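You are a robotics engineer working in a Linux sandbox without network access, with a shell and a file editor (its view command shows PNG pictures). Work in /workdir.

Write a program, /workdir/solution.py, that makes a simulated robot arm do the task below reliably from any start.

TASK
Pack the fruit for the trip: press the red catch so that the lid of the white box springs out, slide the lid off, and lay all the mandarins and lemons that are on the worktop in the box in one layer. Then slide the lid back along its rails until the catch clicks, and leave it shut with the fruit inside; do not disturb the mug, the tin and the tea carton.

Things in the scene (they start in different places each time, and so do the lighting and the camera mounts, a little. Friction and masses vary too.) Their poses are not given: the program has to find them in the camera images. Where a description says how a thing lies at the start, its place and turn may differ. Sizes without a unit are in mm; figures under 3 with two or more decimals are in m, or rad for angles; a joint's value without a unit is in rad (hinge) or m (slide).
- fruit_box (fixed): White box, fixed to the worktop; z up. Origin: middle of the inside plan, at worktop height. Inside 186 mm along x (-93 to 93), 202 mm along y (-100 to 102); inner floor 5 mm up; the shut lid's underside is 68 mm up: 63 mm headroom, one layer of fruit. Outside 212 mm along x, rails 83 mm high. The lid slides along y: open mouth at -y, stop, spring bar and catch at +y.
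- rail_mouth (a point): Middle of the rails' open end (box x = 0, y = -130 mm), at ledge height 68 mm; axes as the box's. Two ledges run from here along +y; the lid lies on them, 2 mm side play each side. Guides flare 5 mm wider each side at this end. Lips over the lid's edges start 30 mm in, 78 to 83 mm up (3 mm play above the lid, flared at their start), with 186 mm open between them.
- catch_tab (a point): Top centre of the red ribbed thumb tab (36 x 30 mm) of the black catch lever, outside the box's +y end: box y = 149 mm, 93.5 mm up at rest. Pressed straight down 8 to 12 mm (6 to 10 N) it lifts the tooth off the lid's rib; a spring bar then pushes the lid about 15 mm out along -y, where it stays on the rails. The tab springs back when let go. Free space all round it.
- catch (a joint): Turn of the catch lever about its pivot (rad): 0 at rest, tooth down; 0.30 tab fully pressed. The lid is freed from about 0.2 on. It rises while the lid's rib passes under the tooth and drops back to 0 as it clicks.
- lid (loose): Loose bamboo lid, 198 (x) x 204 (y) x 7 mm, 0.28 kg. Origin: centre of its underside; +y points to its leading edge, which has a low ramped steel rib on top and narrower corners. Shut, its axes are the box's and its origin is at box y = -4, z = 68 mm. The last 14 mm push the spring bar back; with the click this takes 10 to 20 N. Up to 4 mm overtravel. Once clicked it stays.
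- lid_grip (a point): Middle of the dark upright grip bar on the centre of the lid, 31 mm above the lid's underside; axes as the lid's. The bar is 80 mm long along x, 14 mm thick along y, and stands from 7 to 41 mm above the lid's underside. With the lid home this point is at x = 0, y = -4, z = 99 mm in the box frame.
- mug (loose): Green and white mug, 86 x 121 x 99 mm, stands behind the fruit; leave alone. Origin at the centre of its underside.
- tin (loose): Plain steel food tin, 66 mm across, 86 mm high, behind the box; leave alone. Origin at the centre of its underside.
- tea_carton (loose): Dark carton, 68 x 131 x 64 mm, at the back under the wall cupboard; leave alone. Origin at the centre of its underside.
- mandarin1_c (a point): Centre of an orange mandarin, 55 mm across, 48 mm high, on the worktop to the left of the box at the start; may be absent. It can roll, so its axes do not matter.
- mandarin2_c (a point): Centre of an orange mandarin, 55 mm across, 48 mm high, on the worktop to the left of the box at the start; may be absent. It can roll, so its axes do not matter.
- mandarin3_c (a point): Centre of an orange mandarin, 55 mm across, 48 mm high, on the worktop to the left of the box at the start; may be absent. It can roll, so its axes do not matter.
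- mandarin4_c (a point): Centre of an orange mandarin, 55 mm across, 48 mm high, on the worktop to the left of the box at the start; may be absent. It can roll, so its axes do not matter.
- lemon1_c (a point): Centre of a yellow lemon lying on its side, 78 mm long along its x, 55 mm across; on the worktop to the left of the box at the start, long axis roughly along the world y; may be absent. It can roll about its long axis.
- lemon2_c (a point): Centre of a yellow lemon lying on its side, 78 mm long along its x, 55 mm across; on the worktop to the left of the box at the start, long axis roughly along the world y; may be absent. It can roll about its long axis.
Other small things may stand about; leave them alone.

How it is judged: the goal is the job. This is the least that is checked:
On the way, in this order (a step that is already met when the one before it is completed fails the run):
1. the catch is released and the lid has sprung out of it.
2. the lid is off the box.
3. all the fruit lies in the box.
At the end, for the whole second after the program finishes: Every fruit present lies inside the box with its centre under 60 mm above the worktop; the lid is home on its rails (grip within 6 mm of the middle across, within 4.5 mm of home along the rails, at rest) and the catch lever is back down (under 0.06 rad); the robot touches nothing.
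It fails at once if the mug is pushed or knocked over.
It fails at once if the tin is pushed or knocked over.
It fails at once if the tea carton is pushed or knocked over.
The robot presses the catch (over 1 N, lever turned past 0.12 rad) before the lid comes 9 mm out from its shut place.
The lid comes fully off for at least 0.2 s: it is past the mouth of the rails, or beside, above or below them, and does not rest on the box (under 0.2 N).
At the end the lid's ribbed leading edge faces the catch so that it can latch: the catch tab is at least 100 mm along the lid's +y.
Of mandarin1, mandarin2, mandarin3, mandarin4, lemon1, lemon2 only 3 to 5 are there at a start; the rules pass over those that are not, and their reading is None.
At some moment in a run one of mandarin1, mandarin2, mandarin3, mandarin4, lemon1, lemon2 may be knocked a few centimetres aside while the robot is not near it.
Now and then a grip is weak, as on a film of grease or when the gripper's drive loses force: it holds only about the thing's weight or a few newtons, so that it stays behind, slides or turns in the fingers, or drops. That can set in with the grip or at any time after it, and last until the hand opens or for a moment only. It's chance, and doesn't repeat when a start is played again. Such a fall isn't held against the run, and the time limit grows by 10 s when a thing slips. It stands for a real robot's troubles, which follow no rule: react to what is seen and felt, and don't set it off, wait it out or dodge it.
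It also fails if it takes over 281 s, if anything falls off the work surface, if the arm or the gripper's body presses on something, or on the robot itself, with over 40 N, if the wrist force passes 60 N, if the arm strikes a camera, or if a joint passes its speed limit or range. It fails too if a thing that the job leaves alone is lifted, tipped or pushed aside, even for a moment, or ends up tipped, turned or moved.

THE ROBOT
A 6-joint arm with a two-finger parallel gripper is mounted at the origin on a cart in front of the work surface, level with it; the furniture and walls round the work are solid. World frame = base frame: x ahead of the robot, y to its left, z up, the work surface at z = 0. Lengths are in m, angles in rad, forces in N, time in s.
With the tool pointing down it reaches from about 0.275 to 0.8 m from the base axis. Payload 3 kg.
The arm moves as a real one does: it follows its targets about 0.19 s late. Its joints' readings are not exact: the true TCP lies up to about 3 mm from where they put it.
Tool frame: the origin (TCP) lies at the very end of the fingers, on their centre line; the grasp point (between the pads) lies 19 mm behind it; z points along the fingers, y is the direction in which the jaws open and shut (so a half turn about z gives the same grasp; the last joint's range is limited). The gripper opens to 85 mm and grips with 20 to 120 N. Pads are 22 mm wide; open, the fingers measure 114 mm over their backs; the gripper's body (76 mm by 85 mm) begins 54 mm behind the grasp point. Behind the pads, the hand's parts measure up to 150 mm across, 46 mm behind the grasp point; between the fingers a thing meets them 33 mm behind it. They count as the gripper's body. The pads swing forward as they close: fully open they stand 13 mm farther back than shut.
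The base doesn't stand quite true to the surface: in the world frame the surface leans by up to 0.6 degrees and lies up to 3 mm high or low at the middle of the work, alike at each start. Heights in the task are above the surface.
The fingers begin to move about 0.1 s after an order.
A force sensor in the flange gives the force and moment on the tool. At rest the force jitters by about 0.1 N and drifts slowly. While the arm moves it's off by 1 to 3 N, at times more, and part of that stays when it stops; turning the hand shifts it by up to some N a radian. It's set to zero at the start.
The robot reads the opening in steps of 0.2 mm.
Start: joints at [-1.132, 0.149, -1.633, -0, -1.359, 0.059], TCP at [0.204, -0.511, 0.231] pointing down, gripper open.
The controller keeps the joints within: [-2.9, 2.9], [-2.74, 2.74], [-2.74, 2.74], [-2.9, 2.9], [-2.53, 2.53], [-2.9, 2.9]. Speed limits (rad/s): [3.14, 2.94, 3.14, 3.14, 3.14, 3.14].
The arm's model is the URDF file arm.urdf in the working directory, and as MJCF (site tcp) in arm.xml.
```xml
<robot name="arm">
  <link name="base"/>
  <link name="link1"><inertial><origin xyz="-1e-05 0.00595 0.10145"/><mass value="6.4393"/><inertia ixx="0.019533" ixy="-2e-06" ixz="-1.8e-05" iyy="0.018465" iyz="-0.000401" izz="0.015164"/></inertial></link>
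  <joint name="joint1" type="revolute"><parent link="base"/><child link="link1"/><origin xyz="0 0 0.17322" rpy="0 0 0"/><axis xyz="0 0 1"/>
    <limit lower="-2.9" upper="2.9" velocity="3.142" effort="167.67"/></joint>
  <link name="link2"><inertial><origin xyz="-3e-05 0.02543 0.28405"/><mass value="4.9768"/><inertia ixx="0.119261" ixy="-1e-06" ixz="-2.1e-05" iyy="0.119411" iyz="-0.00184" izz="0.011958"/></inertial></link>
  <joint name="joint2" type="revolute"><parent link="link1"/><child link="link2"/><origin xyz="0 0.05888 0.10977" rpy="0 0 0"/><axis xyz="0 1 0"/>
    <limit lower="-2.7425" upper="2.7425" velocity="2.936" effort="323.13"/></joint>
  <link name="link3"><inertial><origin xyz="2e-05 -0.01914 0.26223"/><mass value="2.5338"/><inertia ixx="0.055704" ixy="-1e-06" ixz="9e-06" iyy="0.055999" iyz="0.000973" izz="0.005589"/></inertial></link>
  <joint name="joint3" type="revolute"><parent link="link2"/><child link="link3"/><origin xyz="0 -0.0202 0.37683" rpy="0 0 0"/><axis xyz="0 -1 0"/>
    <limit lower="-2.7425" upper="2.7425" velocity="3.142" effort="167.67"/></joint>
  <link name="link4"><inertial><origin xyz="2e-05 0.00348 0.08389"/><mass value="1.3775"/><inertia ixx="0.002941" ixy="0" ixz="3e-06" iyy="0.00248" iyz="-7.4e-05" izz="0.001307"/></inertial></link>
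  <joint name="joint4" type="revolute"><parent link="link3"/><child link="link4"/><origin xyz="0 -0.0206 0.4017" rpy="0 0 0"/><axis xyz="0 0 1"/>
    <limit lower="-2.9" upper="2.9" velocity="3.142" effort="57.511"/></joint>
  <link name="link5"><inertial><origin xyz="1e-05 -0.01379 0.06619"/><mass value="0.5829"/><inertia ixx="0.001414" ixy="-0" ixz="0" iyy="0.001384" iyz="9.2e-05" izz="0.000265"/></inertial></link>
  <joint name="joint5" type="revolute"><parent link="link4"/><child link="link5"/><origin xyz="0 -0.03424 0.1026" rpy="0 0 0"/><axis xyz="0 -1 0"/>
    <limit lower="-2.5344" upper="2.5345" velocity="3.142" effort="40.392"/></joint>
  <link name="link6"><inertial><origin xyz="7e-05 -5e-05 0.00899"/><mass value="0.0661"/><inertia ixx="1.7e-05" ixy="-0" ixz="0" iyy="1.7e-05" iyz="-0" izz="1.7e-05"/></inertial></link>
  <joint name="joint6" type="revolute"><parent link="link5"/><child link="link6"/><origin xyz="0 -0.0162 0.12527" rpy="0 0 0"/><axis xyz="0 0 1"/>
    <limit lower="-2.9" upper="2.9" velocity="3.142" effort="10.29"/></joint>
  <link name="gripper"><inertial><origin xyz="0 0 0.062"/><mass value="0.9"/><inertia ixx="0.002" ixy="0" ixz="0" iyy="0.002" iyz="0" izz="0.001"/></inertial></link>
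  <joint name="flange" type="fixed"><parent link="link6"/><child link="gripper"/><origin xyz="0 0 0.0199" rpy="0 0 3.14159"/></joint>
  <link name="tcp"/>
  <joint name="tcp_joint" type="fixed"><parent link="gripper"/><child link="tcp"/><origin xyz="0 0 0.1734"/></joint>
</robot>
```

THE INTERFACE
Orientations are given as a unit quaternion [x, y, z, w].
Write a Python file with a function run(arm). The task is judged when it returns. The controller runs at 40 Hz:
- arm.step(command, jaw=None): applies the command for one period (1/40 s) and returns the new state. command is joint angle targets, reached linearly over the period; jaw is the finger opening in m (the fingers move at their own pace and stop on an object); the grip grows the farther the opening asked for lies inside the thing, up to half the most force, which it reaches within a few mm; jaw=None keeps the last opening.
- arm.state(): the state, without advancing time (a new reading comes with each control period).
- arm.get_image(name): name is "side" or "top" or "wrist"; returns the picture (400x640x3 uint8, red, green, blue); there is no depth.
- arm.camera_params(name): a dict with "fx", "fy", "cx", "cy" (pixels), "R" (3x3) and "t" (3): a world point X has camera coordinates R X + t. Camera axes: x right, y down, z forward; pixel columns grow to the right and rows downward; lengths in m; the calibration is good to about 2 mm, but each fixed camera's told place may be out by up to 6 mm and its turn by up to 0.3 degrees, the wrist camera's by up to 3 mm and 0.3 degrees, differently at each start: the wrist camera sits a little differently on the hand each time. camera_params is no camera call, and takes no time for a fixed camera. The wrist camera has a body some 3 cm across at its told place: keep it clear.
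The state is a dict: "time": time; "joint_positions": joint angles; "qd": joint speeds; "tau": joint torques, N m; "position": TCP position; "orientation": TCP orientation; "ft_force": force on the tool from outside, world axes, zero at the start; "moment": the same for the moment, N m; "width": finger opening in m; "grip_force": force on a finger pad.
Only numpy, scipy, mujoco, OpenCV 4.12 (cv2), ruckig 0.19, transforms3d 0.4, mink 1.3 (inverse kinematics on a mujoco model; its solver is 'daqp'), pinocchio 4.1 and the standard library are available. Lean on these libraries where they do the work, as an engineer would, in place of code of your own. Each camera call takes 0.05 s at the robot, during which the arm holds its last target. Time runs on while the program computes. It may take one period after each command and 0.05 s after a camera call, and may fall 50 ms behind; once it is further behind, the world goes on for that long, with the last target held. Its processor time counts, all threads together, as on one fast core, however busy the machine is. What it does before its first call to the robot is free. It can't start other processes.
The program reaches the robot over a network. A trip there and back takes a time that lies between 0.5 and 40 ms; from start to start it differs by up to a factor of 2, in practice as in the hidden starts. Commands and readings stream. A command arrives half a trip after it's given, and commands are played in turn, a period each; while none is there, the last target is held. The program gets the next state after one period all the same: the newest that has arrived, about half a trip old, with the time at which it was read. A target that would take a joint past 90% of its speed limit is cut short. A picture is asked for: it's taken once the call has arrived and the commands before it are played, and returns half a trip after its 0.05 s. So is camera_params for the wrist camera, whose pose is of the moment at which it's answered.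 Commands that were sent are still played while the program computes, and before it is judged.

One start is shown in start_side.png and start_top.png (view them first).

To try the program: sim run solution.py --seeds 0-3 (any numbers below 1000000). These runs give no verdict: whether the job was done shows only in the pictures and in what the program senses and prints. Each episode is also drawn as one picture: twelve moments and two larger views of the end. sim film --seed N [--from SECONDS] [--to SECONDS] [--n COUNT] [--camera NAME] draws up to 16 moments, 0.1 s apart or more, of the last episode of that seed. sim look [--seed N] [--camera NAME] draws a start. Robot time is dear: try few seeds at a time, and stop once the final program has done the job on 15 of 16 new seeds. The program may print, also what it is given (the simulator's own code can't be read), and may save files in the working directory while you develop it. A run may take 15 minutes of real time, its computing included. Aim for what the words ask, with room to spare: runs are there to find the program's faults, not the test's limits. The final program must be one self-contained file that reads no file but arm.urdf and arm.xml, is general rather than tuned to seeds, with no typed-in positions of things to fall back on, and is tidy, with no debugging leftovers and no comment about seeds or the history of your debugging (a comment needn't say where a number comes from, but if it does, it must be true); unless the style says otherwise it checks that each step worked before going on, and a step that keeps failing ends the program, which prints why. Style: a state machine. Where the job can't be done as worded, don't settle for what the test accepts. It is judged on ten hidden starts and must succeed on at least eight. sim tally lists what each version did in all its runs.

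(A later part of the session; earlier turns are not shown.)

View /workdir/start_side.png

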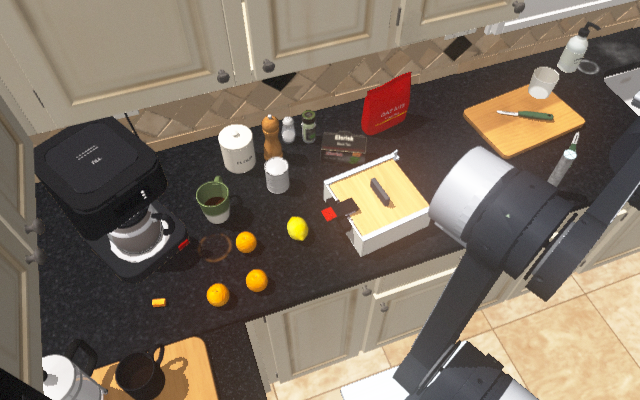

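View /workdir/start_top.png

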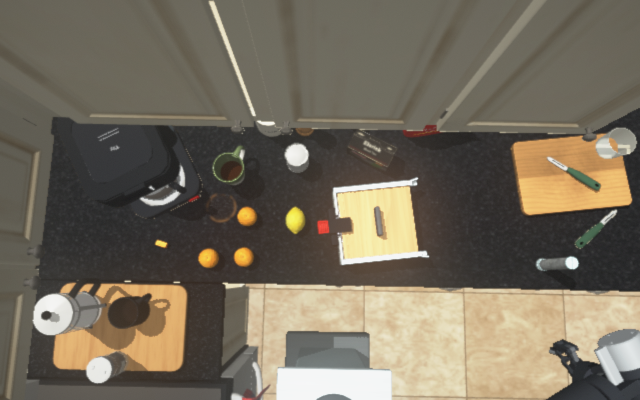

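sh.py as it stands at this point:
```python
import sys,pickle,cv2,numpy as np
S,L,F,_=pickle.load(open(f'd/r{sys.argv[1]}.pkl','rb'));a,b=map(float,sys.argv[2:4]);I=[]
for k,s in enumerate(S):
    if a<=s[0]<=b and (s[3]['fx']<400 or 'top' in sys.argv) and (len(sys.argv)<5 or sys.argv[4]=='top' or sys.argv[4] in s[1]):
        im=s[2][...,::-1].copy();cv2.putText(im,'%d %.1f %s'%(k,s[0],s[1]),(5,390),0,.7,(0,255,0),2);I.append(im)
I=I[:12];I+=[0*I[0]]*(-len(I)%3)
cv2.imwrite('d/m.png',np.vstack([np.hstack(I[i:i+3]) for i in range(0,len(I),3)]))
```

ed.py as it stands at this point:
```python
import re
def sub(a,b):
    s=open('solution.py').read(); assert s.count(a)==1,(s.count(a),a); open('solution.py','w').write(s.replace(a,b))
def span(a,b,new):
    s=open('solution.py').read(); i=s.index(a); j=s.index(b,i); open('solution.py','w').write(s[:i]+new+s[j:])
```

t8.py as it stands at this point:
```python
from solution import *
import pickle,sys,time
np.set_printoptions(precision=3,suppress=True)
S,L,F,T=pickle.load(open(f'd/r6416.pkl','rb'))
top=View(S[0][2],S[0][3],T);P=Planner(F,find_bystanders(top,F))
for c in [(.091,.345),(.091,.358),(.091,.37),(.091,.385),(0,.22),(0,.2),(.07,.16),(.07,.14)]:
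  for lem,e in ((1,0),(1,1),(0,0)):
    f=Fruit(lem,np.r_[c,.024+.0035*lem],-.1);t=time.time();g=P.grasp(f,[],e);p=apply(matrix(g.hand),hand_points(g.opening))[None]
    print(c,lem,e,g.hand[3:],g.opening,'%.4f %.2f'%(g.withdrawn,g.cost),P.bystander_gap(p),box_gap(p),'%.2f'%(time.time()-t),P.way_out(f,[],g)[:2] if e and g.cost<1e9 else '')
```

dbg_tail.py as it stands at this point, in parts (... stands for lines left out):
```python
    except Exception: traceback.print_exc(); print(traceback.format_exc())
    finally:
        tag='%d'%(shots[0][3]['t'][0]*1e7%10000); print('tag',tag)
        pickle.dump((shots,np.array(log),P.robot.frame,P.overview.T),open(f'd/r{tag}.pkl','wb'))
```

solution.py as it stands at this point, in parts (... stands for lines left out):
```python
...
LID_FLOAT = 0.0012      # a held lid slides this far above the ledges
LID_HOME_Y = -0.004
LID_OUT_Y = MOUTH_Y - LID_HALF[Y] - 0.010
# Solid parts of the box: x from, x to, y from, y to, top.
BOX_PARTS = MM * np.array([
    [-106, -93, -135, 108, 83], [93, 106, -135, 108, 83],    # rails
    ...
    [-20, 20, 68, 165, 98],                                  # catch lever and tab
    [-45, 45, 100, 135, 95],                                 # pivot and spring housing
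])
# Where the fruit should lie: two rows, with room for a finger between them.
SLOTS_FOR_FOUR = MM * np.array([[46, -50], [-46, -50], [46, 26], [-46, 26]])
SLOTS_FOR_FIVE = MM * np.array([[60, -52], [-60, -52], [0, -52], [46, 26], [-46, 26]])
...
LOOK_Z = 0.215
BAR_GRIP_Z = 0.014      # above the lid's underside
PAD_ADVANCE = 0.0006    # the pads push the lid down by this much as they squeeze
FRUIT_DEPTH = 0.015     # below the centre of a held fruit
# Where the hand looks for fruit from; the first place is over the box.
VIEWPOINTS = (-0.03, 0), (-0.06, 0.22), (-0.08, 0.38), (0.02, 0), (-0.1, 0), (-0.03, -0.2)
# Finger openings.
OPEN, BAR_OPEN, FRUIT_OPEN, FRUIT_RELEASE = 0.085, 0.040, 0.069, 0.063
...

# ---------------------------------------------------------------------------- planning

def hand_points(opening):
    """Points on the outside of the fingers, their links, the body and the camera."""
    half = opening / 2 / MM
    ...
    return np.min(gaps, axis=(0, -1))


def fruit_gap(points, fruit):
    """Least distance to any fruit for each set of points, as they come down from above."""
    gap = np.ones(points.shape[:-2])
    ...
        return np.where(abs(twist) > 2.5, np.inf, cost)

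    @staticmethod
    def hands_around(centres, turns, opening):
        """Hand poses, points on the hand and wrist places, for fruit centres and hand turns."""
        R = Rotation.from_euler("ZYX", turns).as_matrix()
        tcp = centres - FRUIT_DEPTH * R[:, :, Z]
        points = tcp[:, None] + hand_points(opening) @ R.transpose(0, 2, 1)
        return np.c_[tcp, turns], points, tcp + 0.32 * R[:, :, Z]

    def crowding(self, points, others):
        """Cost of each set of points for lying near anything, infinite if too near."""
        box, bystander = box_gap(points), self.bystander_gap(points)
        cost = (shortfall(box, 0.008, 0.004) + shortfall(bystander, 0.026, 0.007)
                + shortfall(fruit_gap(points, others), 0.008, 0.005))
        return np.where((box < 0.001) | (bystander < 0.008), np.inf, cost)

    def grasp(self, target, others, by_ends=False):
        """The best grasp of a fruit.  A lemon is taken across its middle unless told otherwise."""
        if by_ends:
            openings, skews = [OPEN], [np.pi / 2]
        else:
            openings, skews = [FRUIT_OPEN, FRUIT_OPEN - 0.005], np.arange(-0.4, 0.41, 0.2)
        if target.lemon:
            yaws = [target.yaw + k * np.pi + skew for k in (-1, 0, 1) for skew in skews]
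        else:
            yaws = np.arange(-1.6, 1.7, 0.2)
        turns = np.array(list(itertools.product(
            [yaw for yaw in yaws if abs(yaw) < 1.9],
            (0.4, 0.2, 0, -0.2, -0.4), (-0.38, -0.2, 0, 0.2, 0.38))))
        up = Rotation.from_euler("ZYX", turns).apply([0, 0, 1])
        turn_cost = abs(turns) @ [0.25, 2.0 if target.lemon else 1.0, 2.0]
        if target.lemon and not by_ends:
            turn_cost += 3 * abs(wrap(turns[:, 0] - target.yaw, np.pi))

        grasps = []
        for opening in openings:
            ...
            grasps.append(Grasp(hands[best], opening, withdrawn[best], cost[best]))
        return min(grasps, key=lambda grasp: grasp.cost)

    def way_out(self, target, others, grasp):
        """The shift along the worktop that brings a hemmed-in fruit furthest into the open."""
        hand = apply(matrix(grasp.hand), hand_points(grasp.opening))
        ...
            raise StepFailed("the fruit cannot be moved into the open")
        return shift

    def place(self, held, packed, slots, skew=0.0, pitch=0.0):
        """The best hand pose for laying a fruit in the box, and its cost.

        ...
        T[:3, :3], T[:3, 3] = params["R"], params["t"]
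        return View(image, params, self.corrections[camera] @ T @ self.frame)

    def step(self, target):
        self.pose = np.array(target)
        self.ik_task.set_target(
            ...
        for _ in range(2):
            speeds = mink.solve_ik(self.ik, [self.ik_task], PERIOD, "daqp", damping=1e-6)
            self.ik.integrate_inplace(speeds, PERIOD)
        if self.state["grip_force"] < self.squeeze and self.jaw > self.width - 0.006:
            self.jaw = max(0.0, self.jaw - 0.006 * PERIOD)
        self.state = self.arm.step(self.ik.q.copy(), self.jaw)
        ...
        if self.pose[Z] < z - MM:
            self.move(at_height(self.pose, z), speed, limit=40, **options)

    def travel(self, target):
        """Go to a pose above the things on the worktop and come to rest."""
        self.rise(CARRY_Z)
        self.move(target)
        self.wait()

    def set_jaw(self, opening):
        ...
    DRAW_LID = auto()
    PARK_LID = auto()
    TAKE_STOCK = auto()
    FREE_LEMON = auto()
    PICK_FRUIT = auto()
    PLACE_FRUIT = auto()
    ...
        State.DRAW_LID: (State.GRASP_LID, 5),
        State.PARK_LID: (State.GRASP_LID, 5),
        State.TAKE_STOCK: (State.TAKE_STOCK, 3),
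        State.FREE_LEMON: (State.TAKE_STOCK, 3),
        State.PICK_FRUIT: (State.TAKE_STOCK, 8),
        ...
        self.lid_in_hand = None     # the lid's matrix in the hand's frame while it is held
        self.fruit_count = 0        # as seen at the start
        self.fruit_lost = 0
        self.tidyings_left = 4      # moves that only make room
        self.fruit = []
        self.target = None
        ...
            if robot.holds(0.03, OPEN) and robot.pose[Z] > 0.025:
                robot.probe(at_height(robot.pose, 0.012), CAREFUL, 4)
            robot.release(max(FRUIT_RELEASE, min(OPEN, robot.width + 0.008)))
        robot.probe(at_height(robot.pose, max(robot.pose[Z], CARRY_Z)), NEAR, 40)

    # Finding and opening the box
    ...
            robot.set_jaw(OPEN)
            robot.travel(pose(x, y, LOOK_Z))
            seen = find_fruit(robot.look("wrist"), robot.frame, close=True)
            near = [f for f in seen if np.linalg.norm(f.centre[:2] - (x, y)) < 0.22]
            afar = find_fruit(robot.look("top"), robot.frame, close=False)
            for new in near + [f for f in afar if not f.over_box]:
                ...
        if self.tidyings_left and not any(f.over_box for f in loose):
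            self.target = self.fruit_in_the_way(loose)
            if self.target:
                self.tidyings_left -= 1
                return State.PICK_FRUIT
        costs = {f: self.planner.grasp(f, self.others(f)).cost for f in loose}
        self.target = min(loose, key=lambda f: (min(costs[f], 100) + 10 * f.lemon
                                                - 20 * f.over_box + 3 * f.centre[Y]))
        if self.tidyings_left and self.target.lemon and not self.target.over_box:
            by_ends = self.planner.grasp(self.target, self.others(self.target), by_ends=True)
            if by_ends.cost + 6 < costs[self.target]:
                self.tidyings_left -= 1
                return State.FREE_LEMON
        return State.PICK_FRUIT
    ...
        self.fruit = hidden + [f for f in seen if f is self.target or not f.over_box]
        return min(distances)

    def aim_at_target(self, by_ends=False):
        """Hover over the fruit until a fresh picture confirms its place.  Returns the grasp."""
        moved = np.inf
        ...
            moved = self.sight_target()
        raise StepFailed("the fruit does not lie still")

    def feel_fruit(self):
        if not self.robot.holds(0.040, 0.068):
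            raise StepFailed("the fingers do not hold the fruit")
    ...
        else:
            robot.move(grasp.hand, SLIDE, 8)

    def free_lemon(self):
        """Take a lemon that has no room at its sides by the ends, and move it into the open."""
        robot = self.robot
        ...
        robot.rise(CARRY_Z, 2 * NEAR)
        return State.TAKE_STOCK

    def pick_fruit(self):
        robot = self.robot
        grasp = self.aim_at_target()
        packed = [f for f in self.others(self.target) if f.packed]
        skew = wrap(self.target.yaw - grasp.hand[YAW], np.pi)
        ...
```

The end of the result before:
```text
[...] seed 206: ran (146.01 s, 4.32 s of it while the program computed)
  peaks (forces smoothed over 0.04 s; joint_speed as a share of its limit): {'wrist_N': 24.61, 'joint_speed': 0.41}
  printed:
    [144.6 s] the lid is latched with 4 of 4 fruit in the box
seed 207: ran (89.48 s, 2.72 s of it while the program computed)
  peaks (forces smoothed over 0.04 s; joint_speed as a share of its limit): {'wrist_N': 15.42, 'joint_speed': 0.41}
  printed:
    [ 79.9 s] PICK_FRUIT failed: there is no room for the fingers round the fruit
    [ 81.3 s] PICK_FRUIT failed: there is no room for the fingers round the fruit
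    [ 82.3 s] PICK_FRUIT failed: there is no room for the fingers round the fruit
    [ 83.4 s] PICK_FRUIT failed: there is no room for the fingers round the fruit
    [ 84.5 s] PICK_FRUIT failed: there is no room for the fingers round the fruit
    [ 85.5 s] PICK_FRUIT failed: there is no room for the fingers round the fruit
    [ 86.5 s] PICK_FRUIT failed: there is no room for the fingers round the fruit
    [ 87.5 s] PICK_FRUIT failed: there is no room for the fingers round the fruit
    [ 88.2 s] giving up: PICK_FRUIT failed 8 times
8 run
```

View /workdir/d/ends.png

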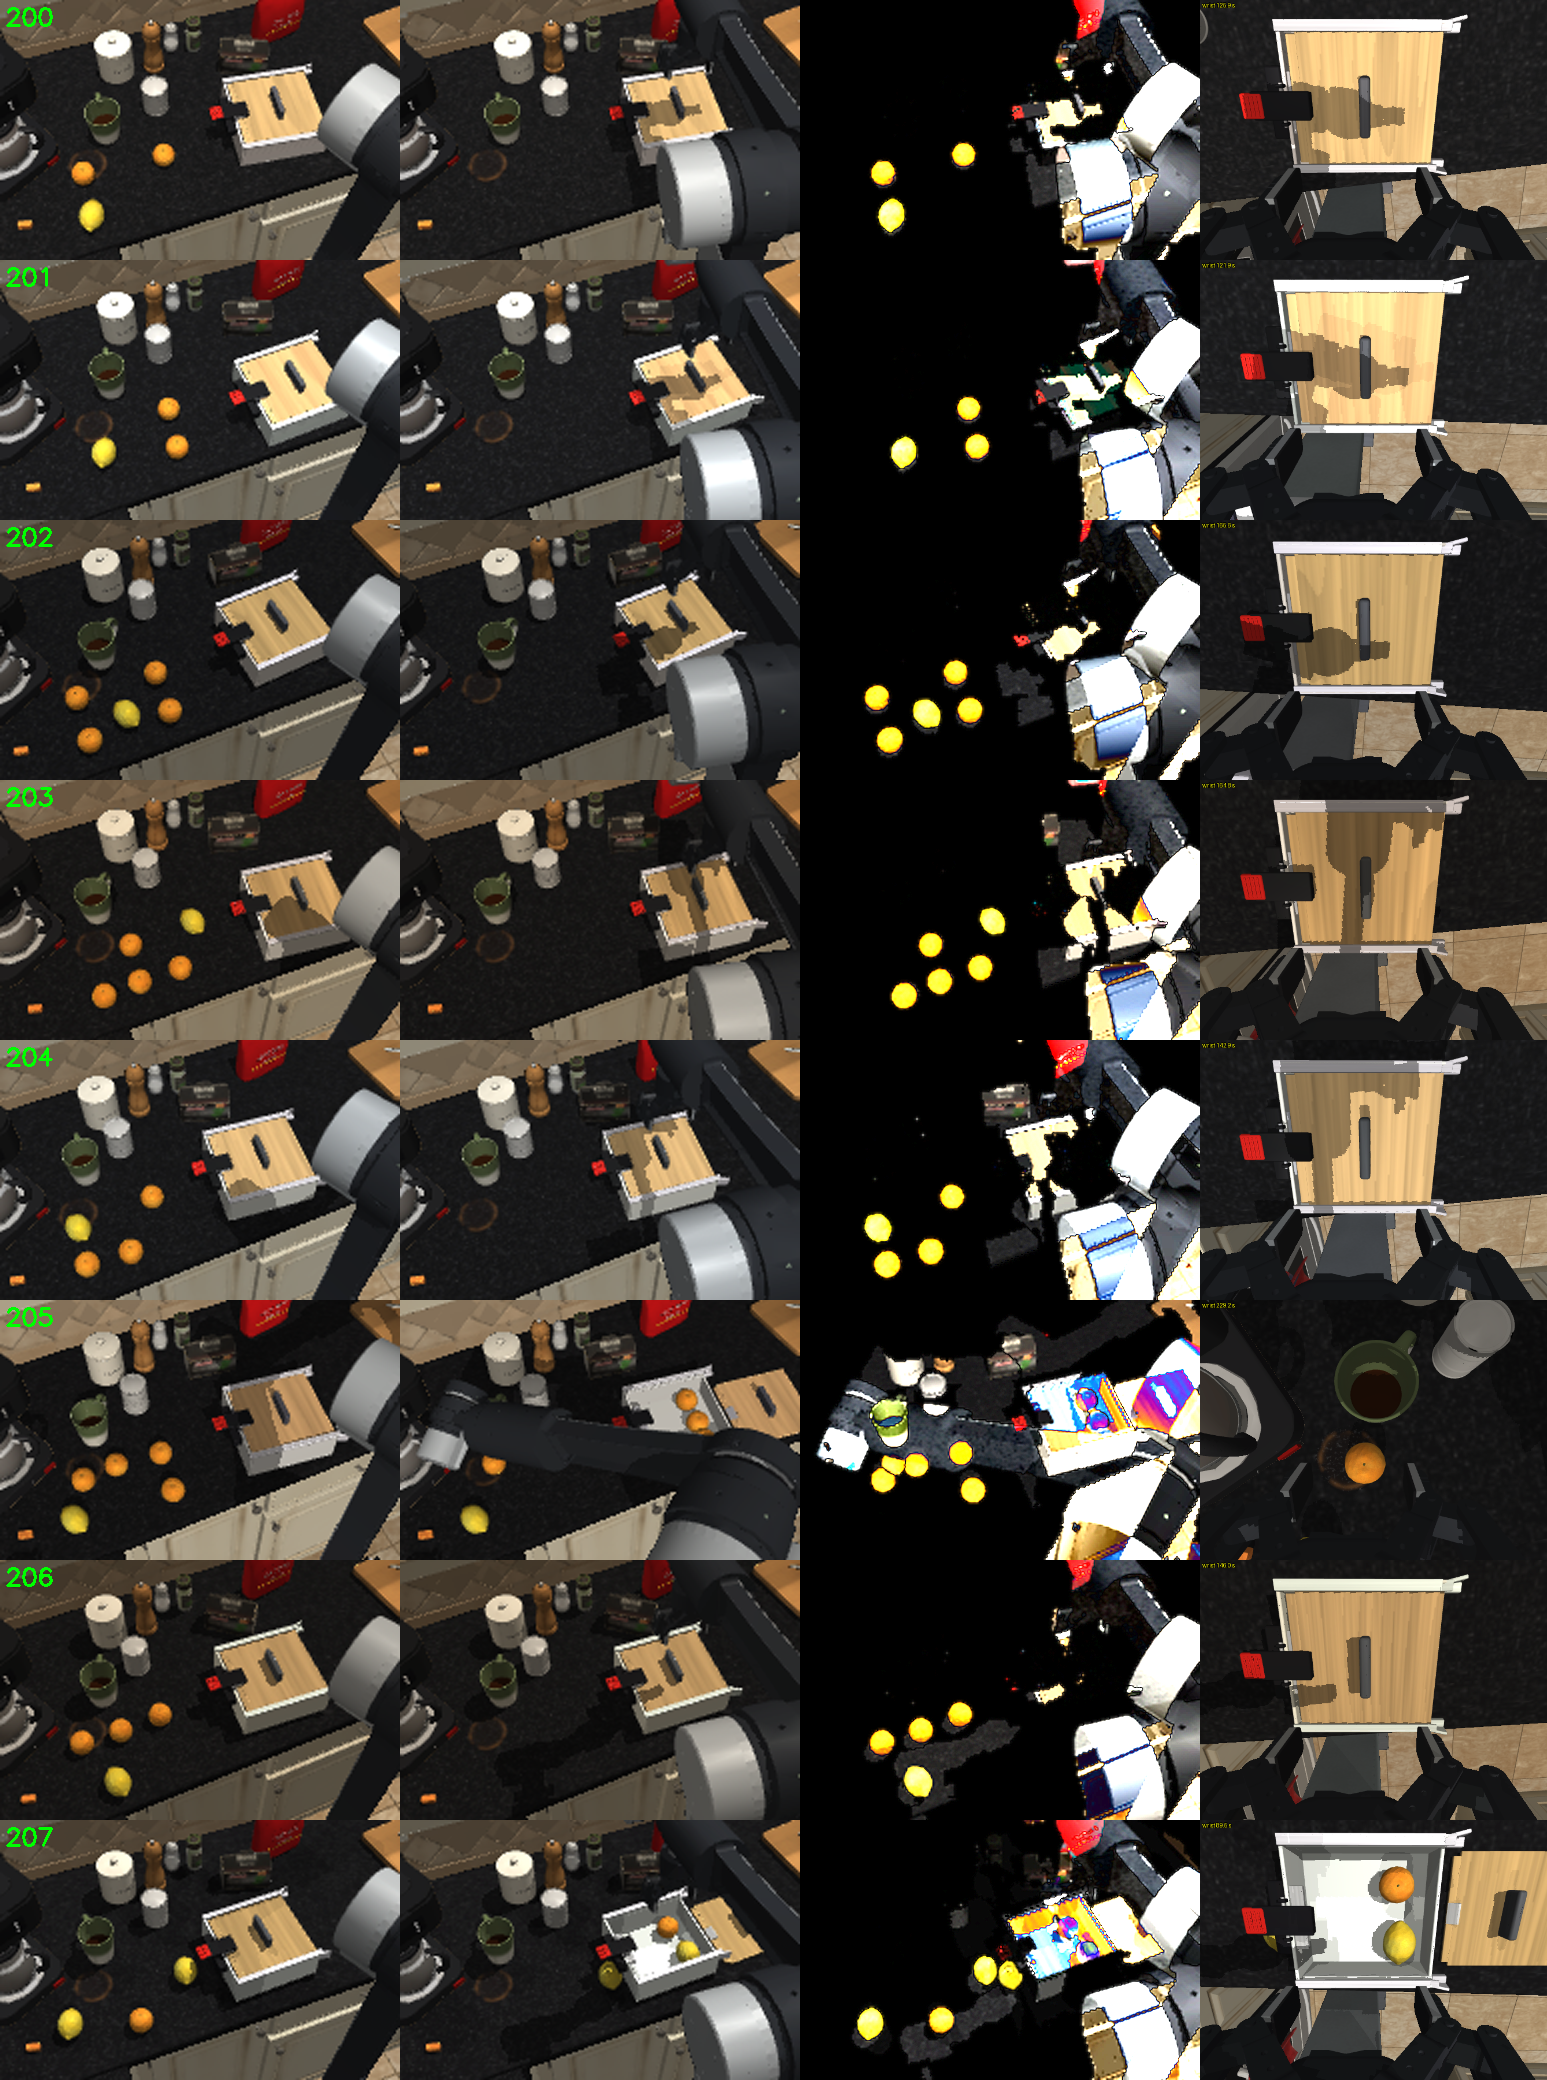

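```bash
cd /workdir; a=$(sim film --seed 205 --from 99 --to 110 --n 6 --camera wrist | awk '{print $NF}'); cp $a d/a.png; b=$(sim film --seed 207 --from 38 --to 64 --n 12 --camera wrist | awk '{print $NF}'); cp $b d/b.png; python3 sh.py 6220 100 104 PICK; python3 - <<'E'
import pickle,cv2,numpy as np
from solution import *
S,L=pickle.load(open('d/p1.pkl','rb'))
S2,_,F,_=pickle.load(open('d/r3973.pkl','rb'))
I=[]
for s in [s for s in S2 if 'PICK' in s[1]]:
    v=View(*s[2:]);c=v.project([0,.125,.06])
    if not(0<c[0]<620 and 20<c[1]<300): continue
    im=cv2.resize(cv2.getRectSubPix(((s[2]/255.)**.45*255).astype('u1'),(200,200),tuple(c)),None,fx=4,fy=4,interpolation=cv2.INTER_CUBIC)[...,::-1].copy()
    for z in (0,.02,.04,.06,.08):
        p=((v.project([[-.07,.107,z],[-.05,.107,z]])-c+100)*4).astype(int).tolist();cv2.line(im,p[0],p[1],(0,255,0))
        p=((v.project([[.07,.107,z],[.05,.107,z]])-c+100)*4).astype(int).tolist();cv2.line(im,p[0],p[1],(0,255,0))
    I.append(im);print(s[0],c,v.rays([0,0])[0])
cv2.imwrite('d/m.png',np.hstack([I[0],I[-1]]))
E
```

View /workdir/d/a.png

View /workdir/d/b.png

View /workdir/d/m.png

```text
100.675 [404.45991104 146.06987266] [-0.01051966  0.18732748  0.28691941]
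```

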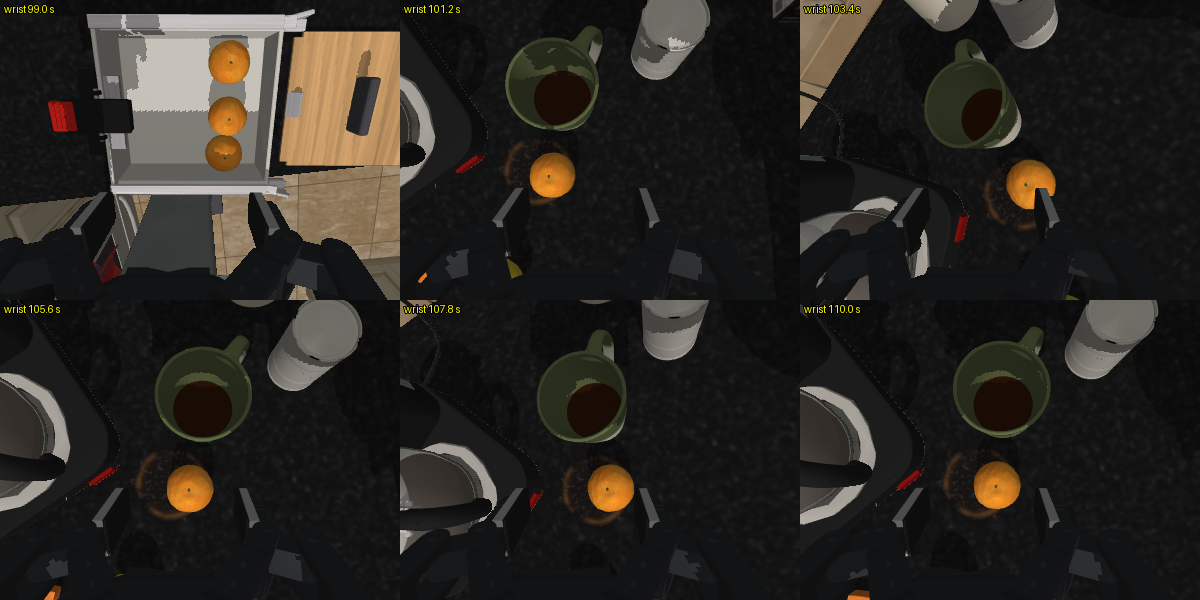

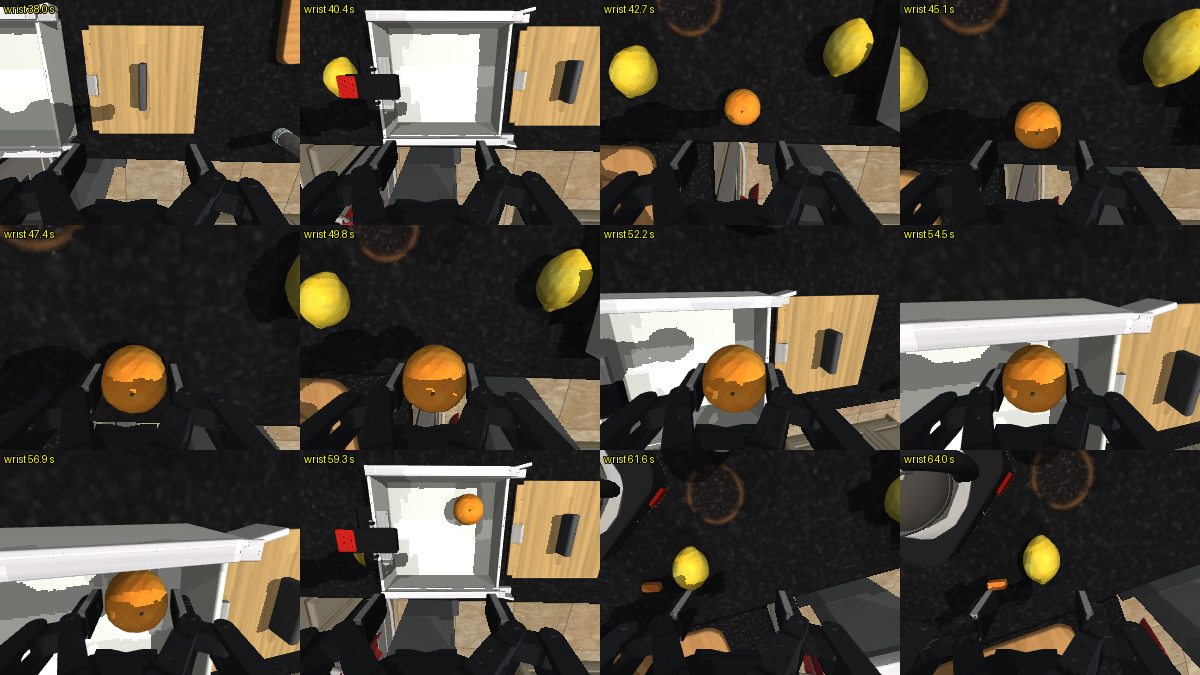

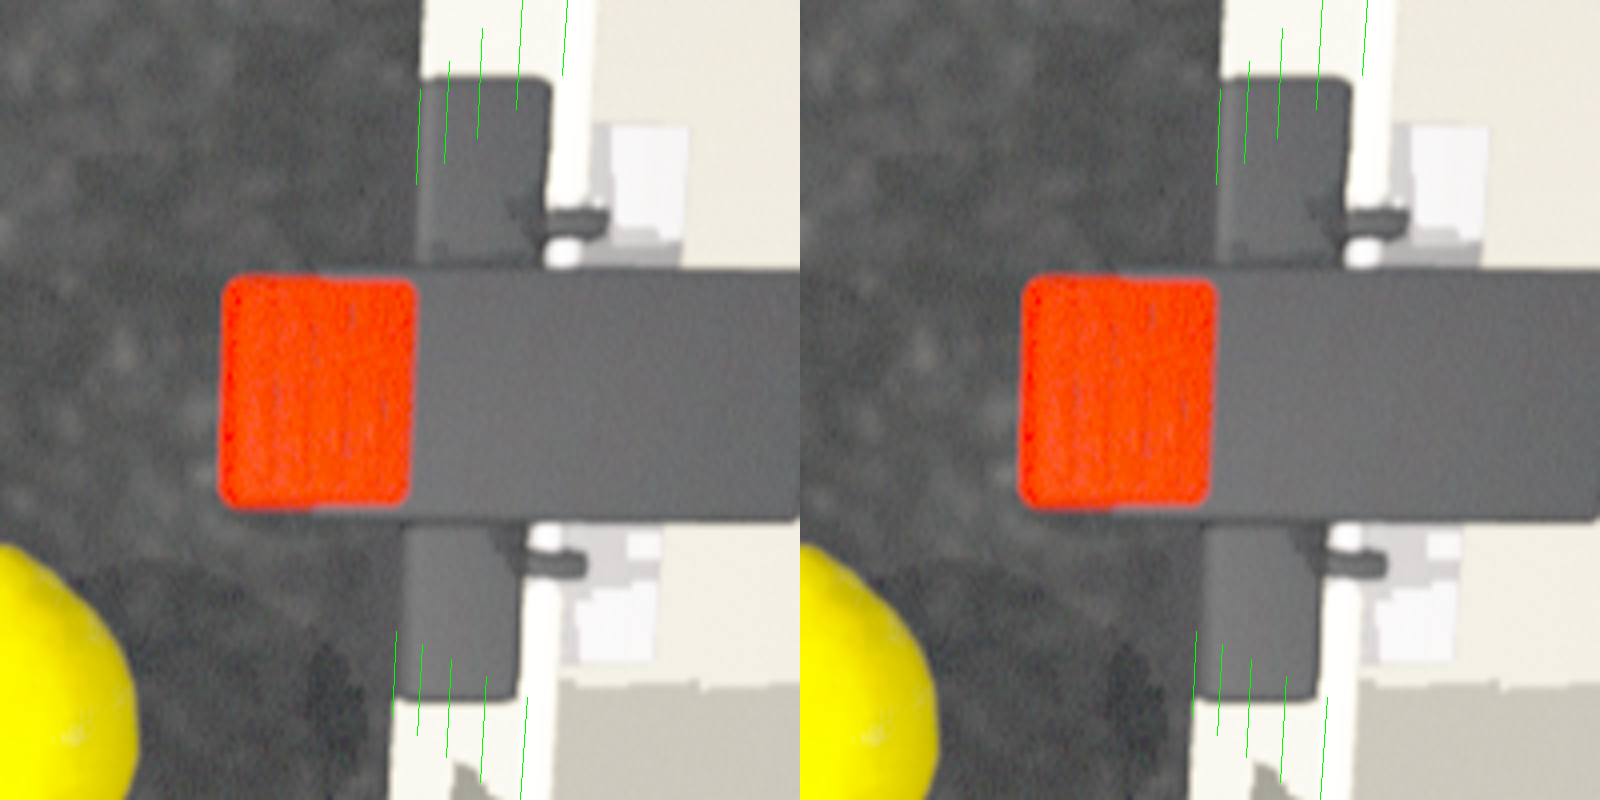

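```bash
cd /workdir; cp solution.py d/v2.py; python3 - <<'E'
from ed import *
span('# Solid parts of the box','# Where the fruit should lie','''# Solid parts of the box: x from, x to, y from, y to, z from, z to.
BOX_PARTS = MM * np.array([
    [-106, -93, -135, 108, 0, 83], [93, 106, -135, 108, 0, 83],      # sides and rails
    [-106, 106, -106, -100, 0, 68], [-106, 106, 102, 108, 0, 83],    # end walls
    [-42, 42, 84, 102, 0, 77],                                       # spring bar
    [-50, 50, 102, 126, 0, 77],                                      # spring housing
    [-32, 32, 98, 118, 0, 95],                                       # pivot
    [-20, 20, 68, 164, 78, 97],                                      # catch lever and tab
])
''')
sub('''FRUIT_DEPTH = 0.015     # below the centre of a held fruit
''','''FRUIT_DEPTH = 0.015     # below the centre of a held fruit
STAND_OFF = 0.09        # a slanted reach starts this far back along the fingers
''')
sub('(-0.06, 0.22), (-0.08, 0.38), (0.02, 0)','(-0.06, 0.34), (-0.04, 0.2), (0.02, 0)')
sub('- (x, y)) < 0.22]','- (x, y)) < 0.25]')
span('def hand_points','def fruit_gap','''def hand_points(opening, whole=False):
    """Points on the outside of the fingers, their links, the body and the camera.

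    These corners do for a hand that comes down from above; `whole` fills in between them
    and goes on up to the wrist.
    """
    half = opening / 2 / MM
    tip = 57.2 - np.sqrt(57.5 ** 2 - (half - 5.7) ** 2)     # the pads swing back as they open
    finger = [(half, tip, 11), (half + 10, tip, 11), (half + 14.5, tip + 12, 11),
              (half + 17, tip + 28, 12), (half + 25, tip + 38, 14),
              (half + 32.5, tip + 47, 14), (half / 2 + 50, 75, 16), (68, 95, 18)]
    profile = [*finger, (42.5, 73, 38), (15, 73, 38)]
    if whole:
        profile += [*np.add(finger[1:], finger[:-1]) / 2, (0, 73, 38), (29, 73, 38), (half, 55, 20)]
        profile += itertools.product((15, 42.5), range(90, 300, 20), [38])
        profile += itertools.product((30, 75), (290, 350), [50])
    points = [(k * depth, s * side, height) for side, height, depth in profile
              for s in (-1, 1) for k in (-1, 0, 1)]
    camera = itertools.product((66, 102), (-28, 8), (124, 160))
    return MM * np.array([*points, *camera])


def column_gap(plan_gap, above):
    """Distance to an upright column, from the distance in plan and the height beyond its end."""
    outside = np.hypot(np.maximum(plan_gap, 0), np.maximum(above, 0))
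    return outside + np.minimum(np.maximum(plan_gap, above), 0)


def box_gap(points, from_above=True):
    """Least distance to the box for each set of points.  From above, overhangs count as solid."""
    x, y, z = np.moveaxis(points, -1, 0)
    gaps = [column_gap(np.maximum(np.maximum(x0 - x, x - x1), np.maximum(y0 - y, y - y1)),
                       z - z1 if from_above else np.maximum(z0 - z, z - z1))
            for x0, x1, y0, y1, z0, z1 in BOX_PARTS]
    return np.min(gaps, axis=(0, -1))


''')
sub('def hands_around(centres, turns, opening):','def hands_around(centres, turns, opening, whole=False):')
sub('hand_points(opening) @ R','hand_points(opening, whole) @ R')
sub('def crowding(self, points, others):','def crowding(self, points, others, from_above=True):')
sub('box, bystander = box_gap(points), self','box, bystander = box_gap(points, from_above), self')
span('    def grasp(self, target','        turns = np.array(list(itertools.product(\n            [yaw','''    def grasp(self, target, others):
        """The best grasp of a fruit from above.  A lemon is taken across its middle."""
        openings = FRUIT_OPEN, FRUIT_OPEN - 0.005
        if target.lemon:
            yaws = [target.yaw + k * np.pi + skew
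                    for k in (-1, 0, 1) for skew in np.arange(-0.4, 0.41, 0.2)]
        else:
            yaws = np.arange(-1.6, 1.7, 0.2)
''')
sub('''        if target.lemon and not by_ends:
            turn_cost += 3 * abs(wrap(turns[:, 0] - target.yaw, np.pi))
''','''        if target.lemon:
            turn_cost += 3 * abs(wrap(turns[:, 0] - target.yaw, np.pi))
        if not target.over_box and box_gap(target.centre[None]) < target.radii[Y] - 0.002:
            turn_cost += np.inf     # it would strike the tab on its way up
''')
span('    def way_out','    def place(self','''    def slanted_grasps(self, target, others):
        """Grasps that come in along the fingers, best first.  A lemon may be taken by its ends."""
        if target.lemon:
            choices = [(FRUIT_OPEN, target.yaw + np.pi * np.arange(-1, 2)),
                       (OPEN, target.yaw + np.pi * np.array([-0.5, 0.5]))]
        else:
            choices = [(FRUIT_OPEN, np.arange(-2, 2.1, 0.4))]
        grasps = []
        for opening, yaws in choices:
            turns = np.array(list(itertools.product(yaws, np.arange(-1.2, 0.7, 0.15), [0])))
            hands, points, wrists = self.hands_around(target.centre, turns, opening, whole=True)
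            back = Rotation.from_euler("ZYX", turns).apply([0, 0, STAND_OFF])[:, None]
            on_the_way = [self.crowding(points + share * back, others, from_above=share == 1)
                          for share in (0, 0.15, 0.3, 0.6, 1)]
            cost = (abs(turns) @ [0.25, 1.0, 0] + np.max(on_the_way, 0) + (opening == OPEN)
                    + self.cell_cost(hands, points + back, wrists + back[:, 0]))
            cost[points[..., Z].min(1) < 0.004] = np.inf
            grasps += [Grasp(hand, opening, 0.0, c) for hand, c in zip(hands, cost) if c < 15]
        return sorted(grasps, key=lambda grasp: grasp.cost)

    def way_out(self, target, others, grasp):
        """The shift along the worktop that brings a hemmed-in fruit into the open."""
        hand = apply(matrix(grasp.hand), hand_points(grasp.opening, whole=True))
        back = stand_off(grasp.hand)[:3] - grasp.hand[:3]

        def room(centres):
            return np.min([box_gap(centres), self.bystander_gap(centres),
                           fruit_gap(centres, others)], 0)

        def cost(shift):
            sweep = np.linspace(0, 1, 5)[:, None, None] * shift[:3]
            rooms = room(target.centre + sweep)
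            end = apply(self.frame, target.centre + shift[:3])
            if rooms.min() < rooms[0] - MM or not in_work_area(end - [0.03, 0, 0]):
                return np.inf
            leaving = (hand + shift[:3] + back)[None]
            wrist = apply(matrix(grasp.hand + shift), [[0, 0, WRIST_HEIGHT + STAND_OFF]])
            return (shortfall(rooms[-1], 0.07, 0.01) + 10 * np.linalg.norm(shift)
                    + self.crowding(hand + sweep, others, from_above=False).max()
                    + self.crowding(leaving, others)[0]
                    + self.cell_cost(grasp.hand[None], leaving, wrist)[0])

        shift = min((pose(r * np.cos(a), r * np.sin(a)) for r in (0.04, 0.06, 0.08)
                     for a in np.linspace(0, 2 * np.pi, 16, endpoint=False)), key=cost)
        if np.isinf(cost(shift)):
            raise StepFailed("the fruit cannot be moved into the open")
        return shift

''')
sub('tcp + 0.32 * R','tcp + WRIST_HEIGHT * R')
sub('STAND_OFF = 0.09 ','WRIST_HEIGHT = 0.32     # the wrist joint lies this far behind the TCP\nSTAND_OFF = 0.07 ')
sub('''def wrap(''','''def stand_off(hand):
    return pose_of(matrix(hand) @ matrix(pose(z=STAND_OFF)))


def wrap(''')
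span('''    def step(self, target):''','''        if self.state["grip_force"] < self.squeeze''','''    def solve(self, joints, hand):
        """Bring a joint configuration to a hand pose close to its present one."""
        self.ik_task.set_target(mink.SE3.from_matrix(self.frame @ matrix(hand) @ self.HAND_TO_TOOL))
        for _ in range(2):
            speeds = mink.solve_ik(joints, [self.ik_task], PERIOD, "daqp", damping=1e-6)
            joints.integrate_inplace(speeds, PERIOD)

    def can_follow(self, waypoints):
        """Whether the joints keep off their limits, and the wrist off its straight position."""
        joints = mink.Configuration(self.ik.model, self.ik.q)
        for start, end in zip([self.pose, *waypoints], waypoints):
            for hand in np.linspace(start, end, 12):
                self.solve(joints, hand)
                if np.any(abs(joints.q) > self.ik.model.jnt_range[:, 1] - 0.25):
                    return False
                if not 0.6 < abs(joints.q[4]) < 2.0:
                    return False
        return True

    def step(self, target):
        self.pose = np.array(target)
        self.solve(self.ik, self.pose)
''')
sub('''    def travel(self, target):''','''    def travel(self, target, speed=TRAVEL):''')
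sub('''        self.move(target)
''','''        self.move(target, speed)
''')
s=open('solution.py').read().replace('FREE_LEMON','FREE_FRUIT').replace('FREE_FRUIT: (State.TAKE_STOCK, 3)','FREE_FRUIT: (State.TAKE_STOCK, 4)').replace('tidyings_left = 4','tidyings_left = 5');open('solution.py','w').write(s)
span('        if self.tidyings_left and self.target.lemon','                self.tidyings_left -= 1\n                return State.FREE','''        if self.tidyings_left and costs[self.target] > 6 and not self.target.over_box:
            slanted = self.slanted_grasp()
            if slanted and slanted.cost + 4 < costs[self.target]:
''')
span('    def aim_at_target','    def feel_fruit(self)','''    def target_confirmed(self):
        """Look again: is the fruit about where it was thought to be, and lying still?"""
        moved = self.sight_target()
        if 0.003 < moved < 0.012:
            self.robot.wait(0.2)
            moved = self.sight_target()
        return moved <= 0.003

    def hover_over_target(self):
        grasp = self.planner.grasp(self.target, self.others(self.target))
        if np.isinf(grasp.cost):
            raise StepFailed("there is no room for the fingers round the fruit")
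        self.robot.set_jaw(grasp.opening)
        self.robot.travel(at_height(grasp.hand, CARRY_Z))
        return grasp

    def slanted_grasp(self):
        for grasp in self.planner.slanted_grasps(self.target, self.others(self.target))[:15]:
            start = stand_off(grasp.hand)
            if self.robot.can_follow([at_height(start, CARRY_Z), start, grasp.hand]):
                return grasp
        return None

    def point_at_target(self):
        robot = self.robot
        grasp = self.slanted_grasp()
        if not grasp:
            raise StepFailed("there is no way in to the fruit")
        start = stand_off(grasp.hand)
        robot.set_jaw(grasp.opening)
        if np.any(abs(start - robot.pose) > [0.012] * 3 + [0.1] * 3):
            robot.travel(at_height(start, CARRY_Z), 2 * NEAR)
        robot.move(start, NEAR, 10)
        robot.wait()
        return grasp

    def aim(self, approach):
        """Approach the fruit until a fresh picture confirms its place.  Returns the grasp."""
        for _ in range(4):
            approach()
            if self.target_confirmed():
                return approach()
        raise StepFailed("the fruit does not lie still")

''')
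span('    def free_lemon','    def pick_fruit','''    def free_fruit(self):
        """Reach in at a slant for a fruit that is hemmed in, and draw it into the open."""
        robot = self.robot
        grasp = self.aim(self.point_at_target)
        shift = self.planner.way_out(self.target, self.others(self.target), grasp)
        robot.move(grasp.hand, 2 * CAREFUL, 6)
        robot.grip(grasp.opening - 0.004, grasp.opening - 0.027)
        if not robot.holds(0.040, OPEN):
            raise StepFailed("the fingers do not hold the fruit")
        robot.move(grasp.hand + 0.2 * shift + pose(z=0.004), SLIDE)
        robot.move(grasp.hand + shift + pose(z=0.004), SLIDE)
        robot.probe(grasp.hand + shift, TOUCH, 3)
        robot.release(grasp.opening)
        robot.move(stand_off(robot.pose), NEAR)
        robot.travel(pose(*robot.pose[:2], CARRY_Z, robot.pose[YAW]), 2 * NEAR)
        return State.TAKE_STOCK

''')
sub('self.aim_at_target()','self.aim(self.hover_over_target)')
sub('''        robot.probe(at_height(robot.pose, max(robot.pose[Z], CARRY_Z)), NEAR, 40)''','''        if abs(robot.pose[PITCH]) > 0.42 and robot.pose[Z] < 0.04:     # out from under the tab
            robot.probe(stand_off(robot.pose), SLIDE, 25)
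        robot.probe(at_height(robot.pose, max(robot.pose[Z], CARRY_Z)), NEAR, 40)''')
E
cat > t8.py <<'E'
from solution import *
import pickle,sys,time
np.set_printoptions(precision=2,suppress=True,linewidth=200)
class A:
    def state(s): return dict(joint_positions=[-1.132,.149,-1.633,0,-1.359,.059],ft_force=np.zeros(3),width=.085,grip_force=0,time=0)
    def step(s,q,j): return s.state()
for tag in (6600,6416):
  S,L,F,T=pickle.load(open(f'd/r{tag}.pkl','rb'))
  top=View(S[0][2],S[0][3],T);P=Planner(F,*find_bystanders(top,F,find_fruit(top,F,False)))
  K=Packer(A());K.planner=P;K.robot.shift_frame(pose_of(F));K.robot.travel(pose(-.03,0,LOOK_Z))
  for c in [(0,.15),(0,.18),(.04,.15),(.075,.137),(-.075,.137),(.135,.05),(-.135,.05)] if tag==6600 else [(0,.145),(.091,.37),(.091,.385)]:
    for lem,yw in ((1,0),(1,.5),(1,-.5),(0,0)):
      f=Fruit(lem,np.r_[c,.024+.0035*lem],yw);K.target=f;K.fruit=[f];t=time.time();n=P.grasp(f,[]).cost;g=K.slanted_grasp();o=''
      if g:
        try: s=P.way_out(f,[],g);o=(g.hand[3:],g.opening,round(g.cost,1),s[:2],round(P.grasp(Fruit(lem,f.centre+s[:3],yw),[]).cost,1))
        except StepFailed: o=(g.hand[3:],'no way out')
      print(tag,c,lem,yw,'%.1f'%n,*o,'t%.1f'%(time.time()-t))
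for seq in ([0,0,1,1,0],[0,0,0,1,0]):
    pk=[]
    for l in seq:
        h,c=P.place(Fruit(l,None),pk,SLOTS_FOR_FIVE);ce=apply(matrix(h),[0,0,FRUIT_DEPTH]);pk.append(Fruit(l,ce,h[3]));print(l,ce*1000,h[3:],round(c,2))
E
python3 t8.py
```

```text
6600 (0, 0.15) 1 0 inf t0.2
6600 (0, 0.15) 1 0.5 inf t0.2
6600 (0, 0.15) 1 -0.5 inf t0.2
6600 (0, 0.15) 0 0 inf t0.4
6600 (0, 0.18) 1 0 inf [-1.57 -0.45  0.  ] 0.085 1.9 [-0.06  0.06] 0.0 t0.3
6600 (0, 0.18) 1 0.5 inf [-1.07 -0.75  0.  ] 0.085 2.0 [-0.02  0.06] 0.5 t0.3
6600 (0, 0.18) 1 -0.5 inf [-2.07 -0.6   0.  ] 0.085 7.9 [-0.07  0.03] 0.1 t0.4
6600 (0, 0.18) 0 0 inf [-1.2 -0.6  0. ] 0.069 0.9 [-0.02  0.06] 0.1 t0.7
6600 (0.04, 0.15) 1 0 inf t0.1
6600 (0.04, 0.15) 1 0.5 inf t0.2
6600 (0.04, 0.15) 1 -0.5 inf t0.1
6600 (0.04, 0.15) 0 0 inf t0.4
6600 (0.075, 0.137) 1 0 inf t0.1
6600 (0.075, 0.137) 1 0.5 inf t0.2
6600 (0.075, 0.137) 1 -0.5 inf t0.1
6600 (0.075, 0.137) 0 0 inf t0.4
6600 (-0.075, 0.137) 1 0 inf [-1.57 -1.05  0.  ] 0.085 3.5 [-0.04  0.04] 0.4 t0.3
6600 (-0.075, 0.137) 1 0.5 inf [-1.07 -1.05  0.  ] 0.085 4.0 [-0.04  0.04] 0.4 t0.3
6600 (-0.075, 0.137) 1 -0.5 inf t0.2
6600 (-0.075, 0.137) 0 0 inf [-1.2  -1.05  0.  ] 0.069 2.6 [-0.04  0.04] 0.1 t0.6
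6600 (0.135, 0.05) 1 0 5.4 [ 0.   -0.15  0.  ] 0.069 7.4 [-0.   -0.04] 5.3 t0.2
6600 (0.135, 0.05) 1 0.5 4.8 t0.1
6600 (0.135, 0.05) 1 -0.5 27.5 t0.1
6600 (0.135, 0.05) 0 0 5.4 t0.3
6600 (-0.135, 0.05) 1 0 0.4 [ 0.   -0.15  0.  ] 0.069 0.2 [-0.02 -0.06] 0.0 t0.2
6600 (-0.135, 0.05) 1 0.5 1.6 t0.1
6600 (-0.135, 0.05) 1 -0.5 1.6 t0.1
6600 (-0.135, 0.05) 0 0 0.4 [-0.   -0.15  0.  ] 0.069 1.1 [-0.02 -0.06] 0.0 t0.5
6416 (0, 0.145) 1 0 inf [-1.57 -1.05  0.  ] 0.085 2.8 [-0.03  0.07] 0.8 t0.3
6416 (0, 0.145) 1 0.5 inf t0.1
6416 (0, 0.145) 1 -0.5 inf t0.1
6416 (0, 0.145) 0 0 inf [-1.6  -1.05  0.  ] 0.069 2.7 [-0.03  0.07] 0.2 t0.6
6416 (0.091, 0.37) 1 0 inf [ 1.57 -0.3   0.  ] 0.085 1.7 [-0.03 -0.03] 0.8 t0.5
6416 (0.091, 0.37) 1 0.5 6.5 [-1.07  0.3   0.  ] 0.085 10.9 [-0.06 -0.02] 0.5 t0.4
6416 (0.091, 0.37) 1 -0.5 3.5 [ 1.07 -1.05  0.  ] 0.085 3.3 [ 0.03 -0.03] 0.7 t0.4
6416 (0.091, 0.37) 0 0 0.7 [ 1.6 -0.3  0. ] 0.069 0.7 [-0.03 -0.03] 0.3 t0.9
6416 (0.091, 0.385) 1 0 inf [ 1.57 -0.6   0.  ] 0.085 2.1 [-0.   -0.04] 1.5 t0.4
6416 (0.091, 0.385) 1 0.5 inf t0.2
6416 (0.091, 0.385) 1 -0.5 inf t0.2
6416 (0.091, 0.385) 0 0 1.9 [ 1.6  -0.45  0.  ] 0.069 1.6 [-0.02 -0.04] 0.3 t0.7
0 [ 58. -46.  29.] [ 0.   -0.2  -0.24] 1.09
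0 [-58. -46.  29.] [ 0.    0.2  -0.24] 1.09
1 [-46.   26.   32.5] [0.4 0.  0. ] 0.6
1 [46.  26.  32.5] [-0.4  0.   0. ] 0.6
0 [  0. -46.  29.] [ 0.    0.   -0.24] 2.07
0 [ 58. -46.  29.] [ 0.   -0.2  -0.24] 1.09
0 [-58. -46.  29.] [ 0.    0.2  -0.24] 1.09
0 [  0. -46.  29.] [ 0.    0.   -0.24] 0.94
1 [-46.   26.   32.5] [0.4 0.  0. ] 0.6
0 [44. 28. 29.] [-0.4   0.1   0.18] 1.26
```

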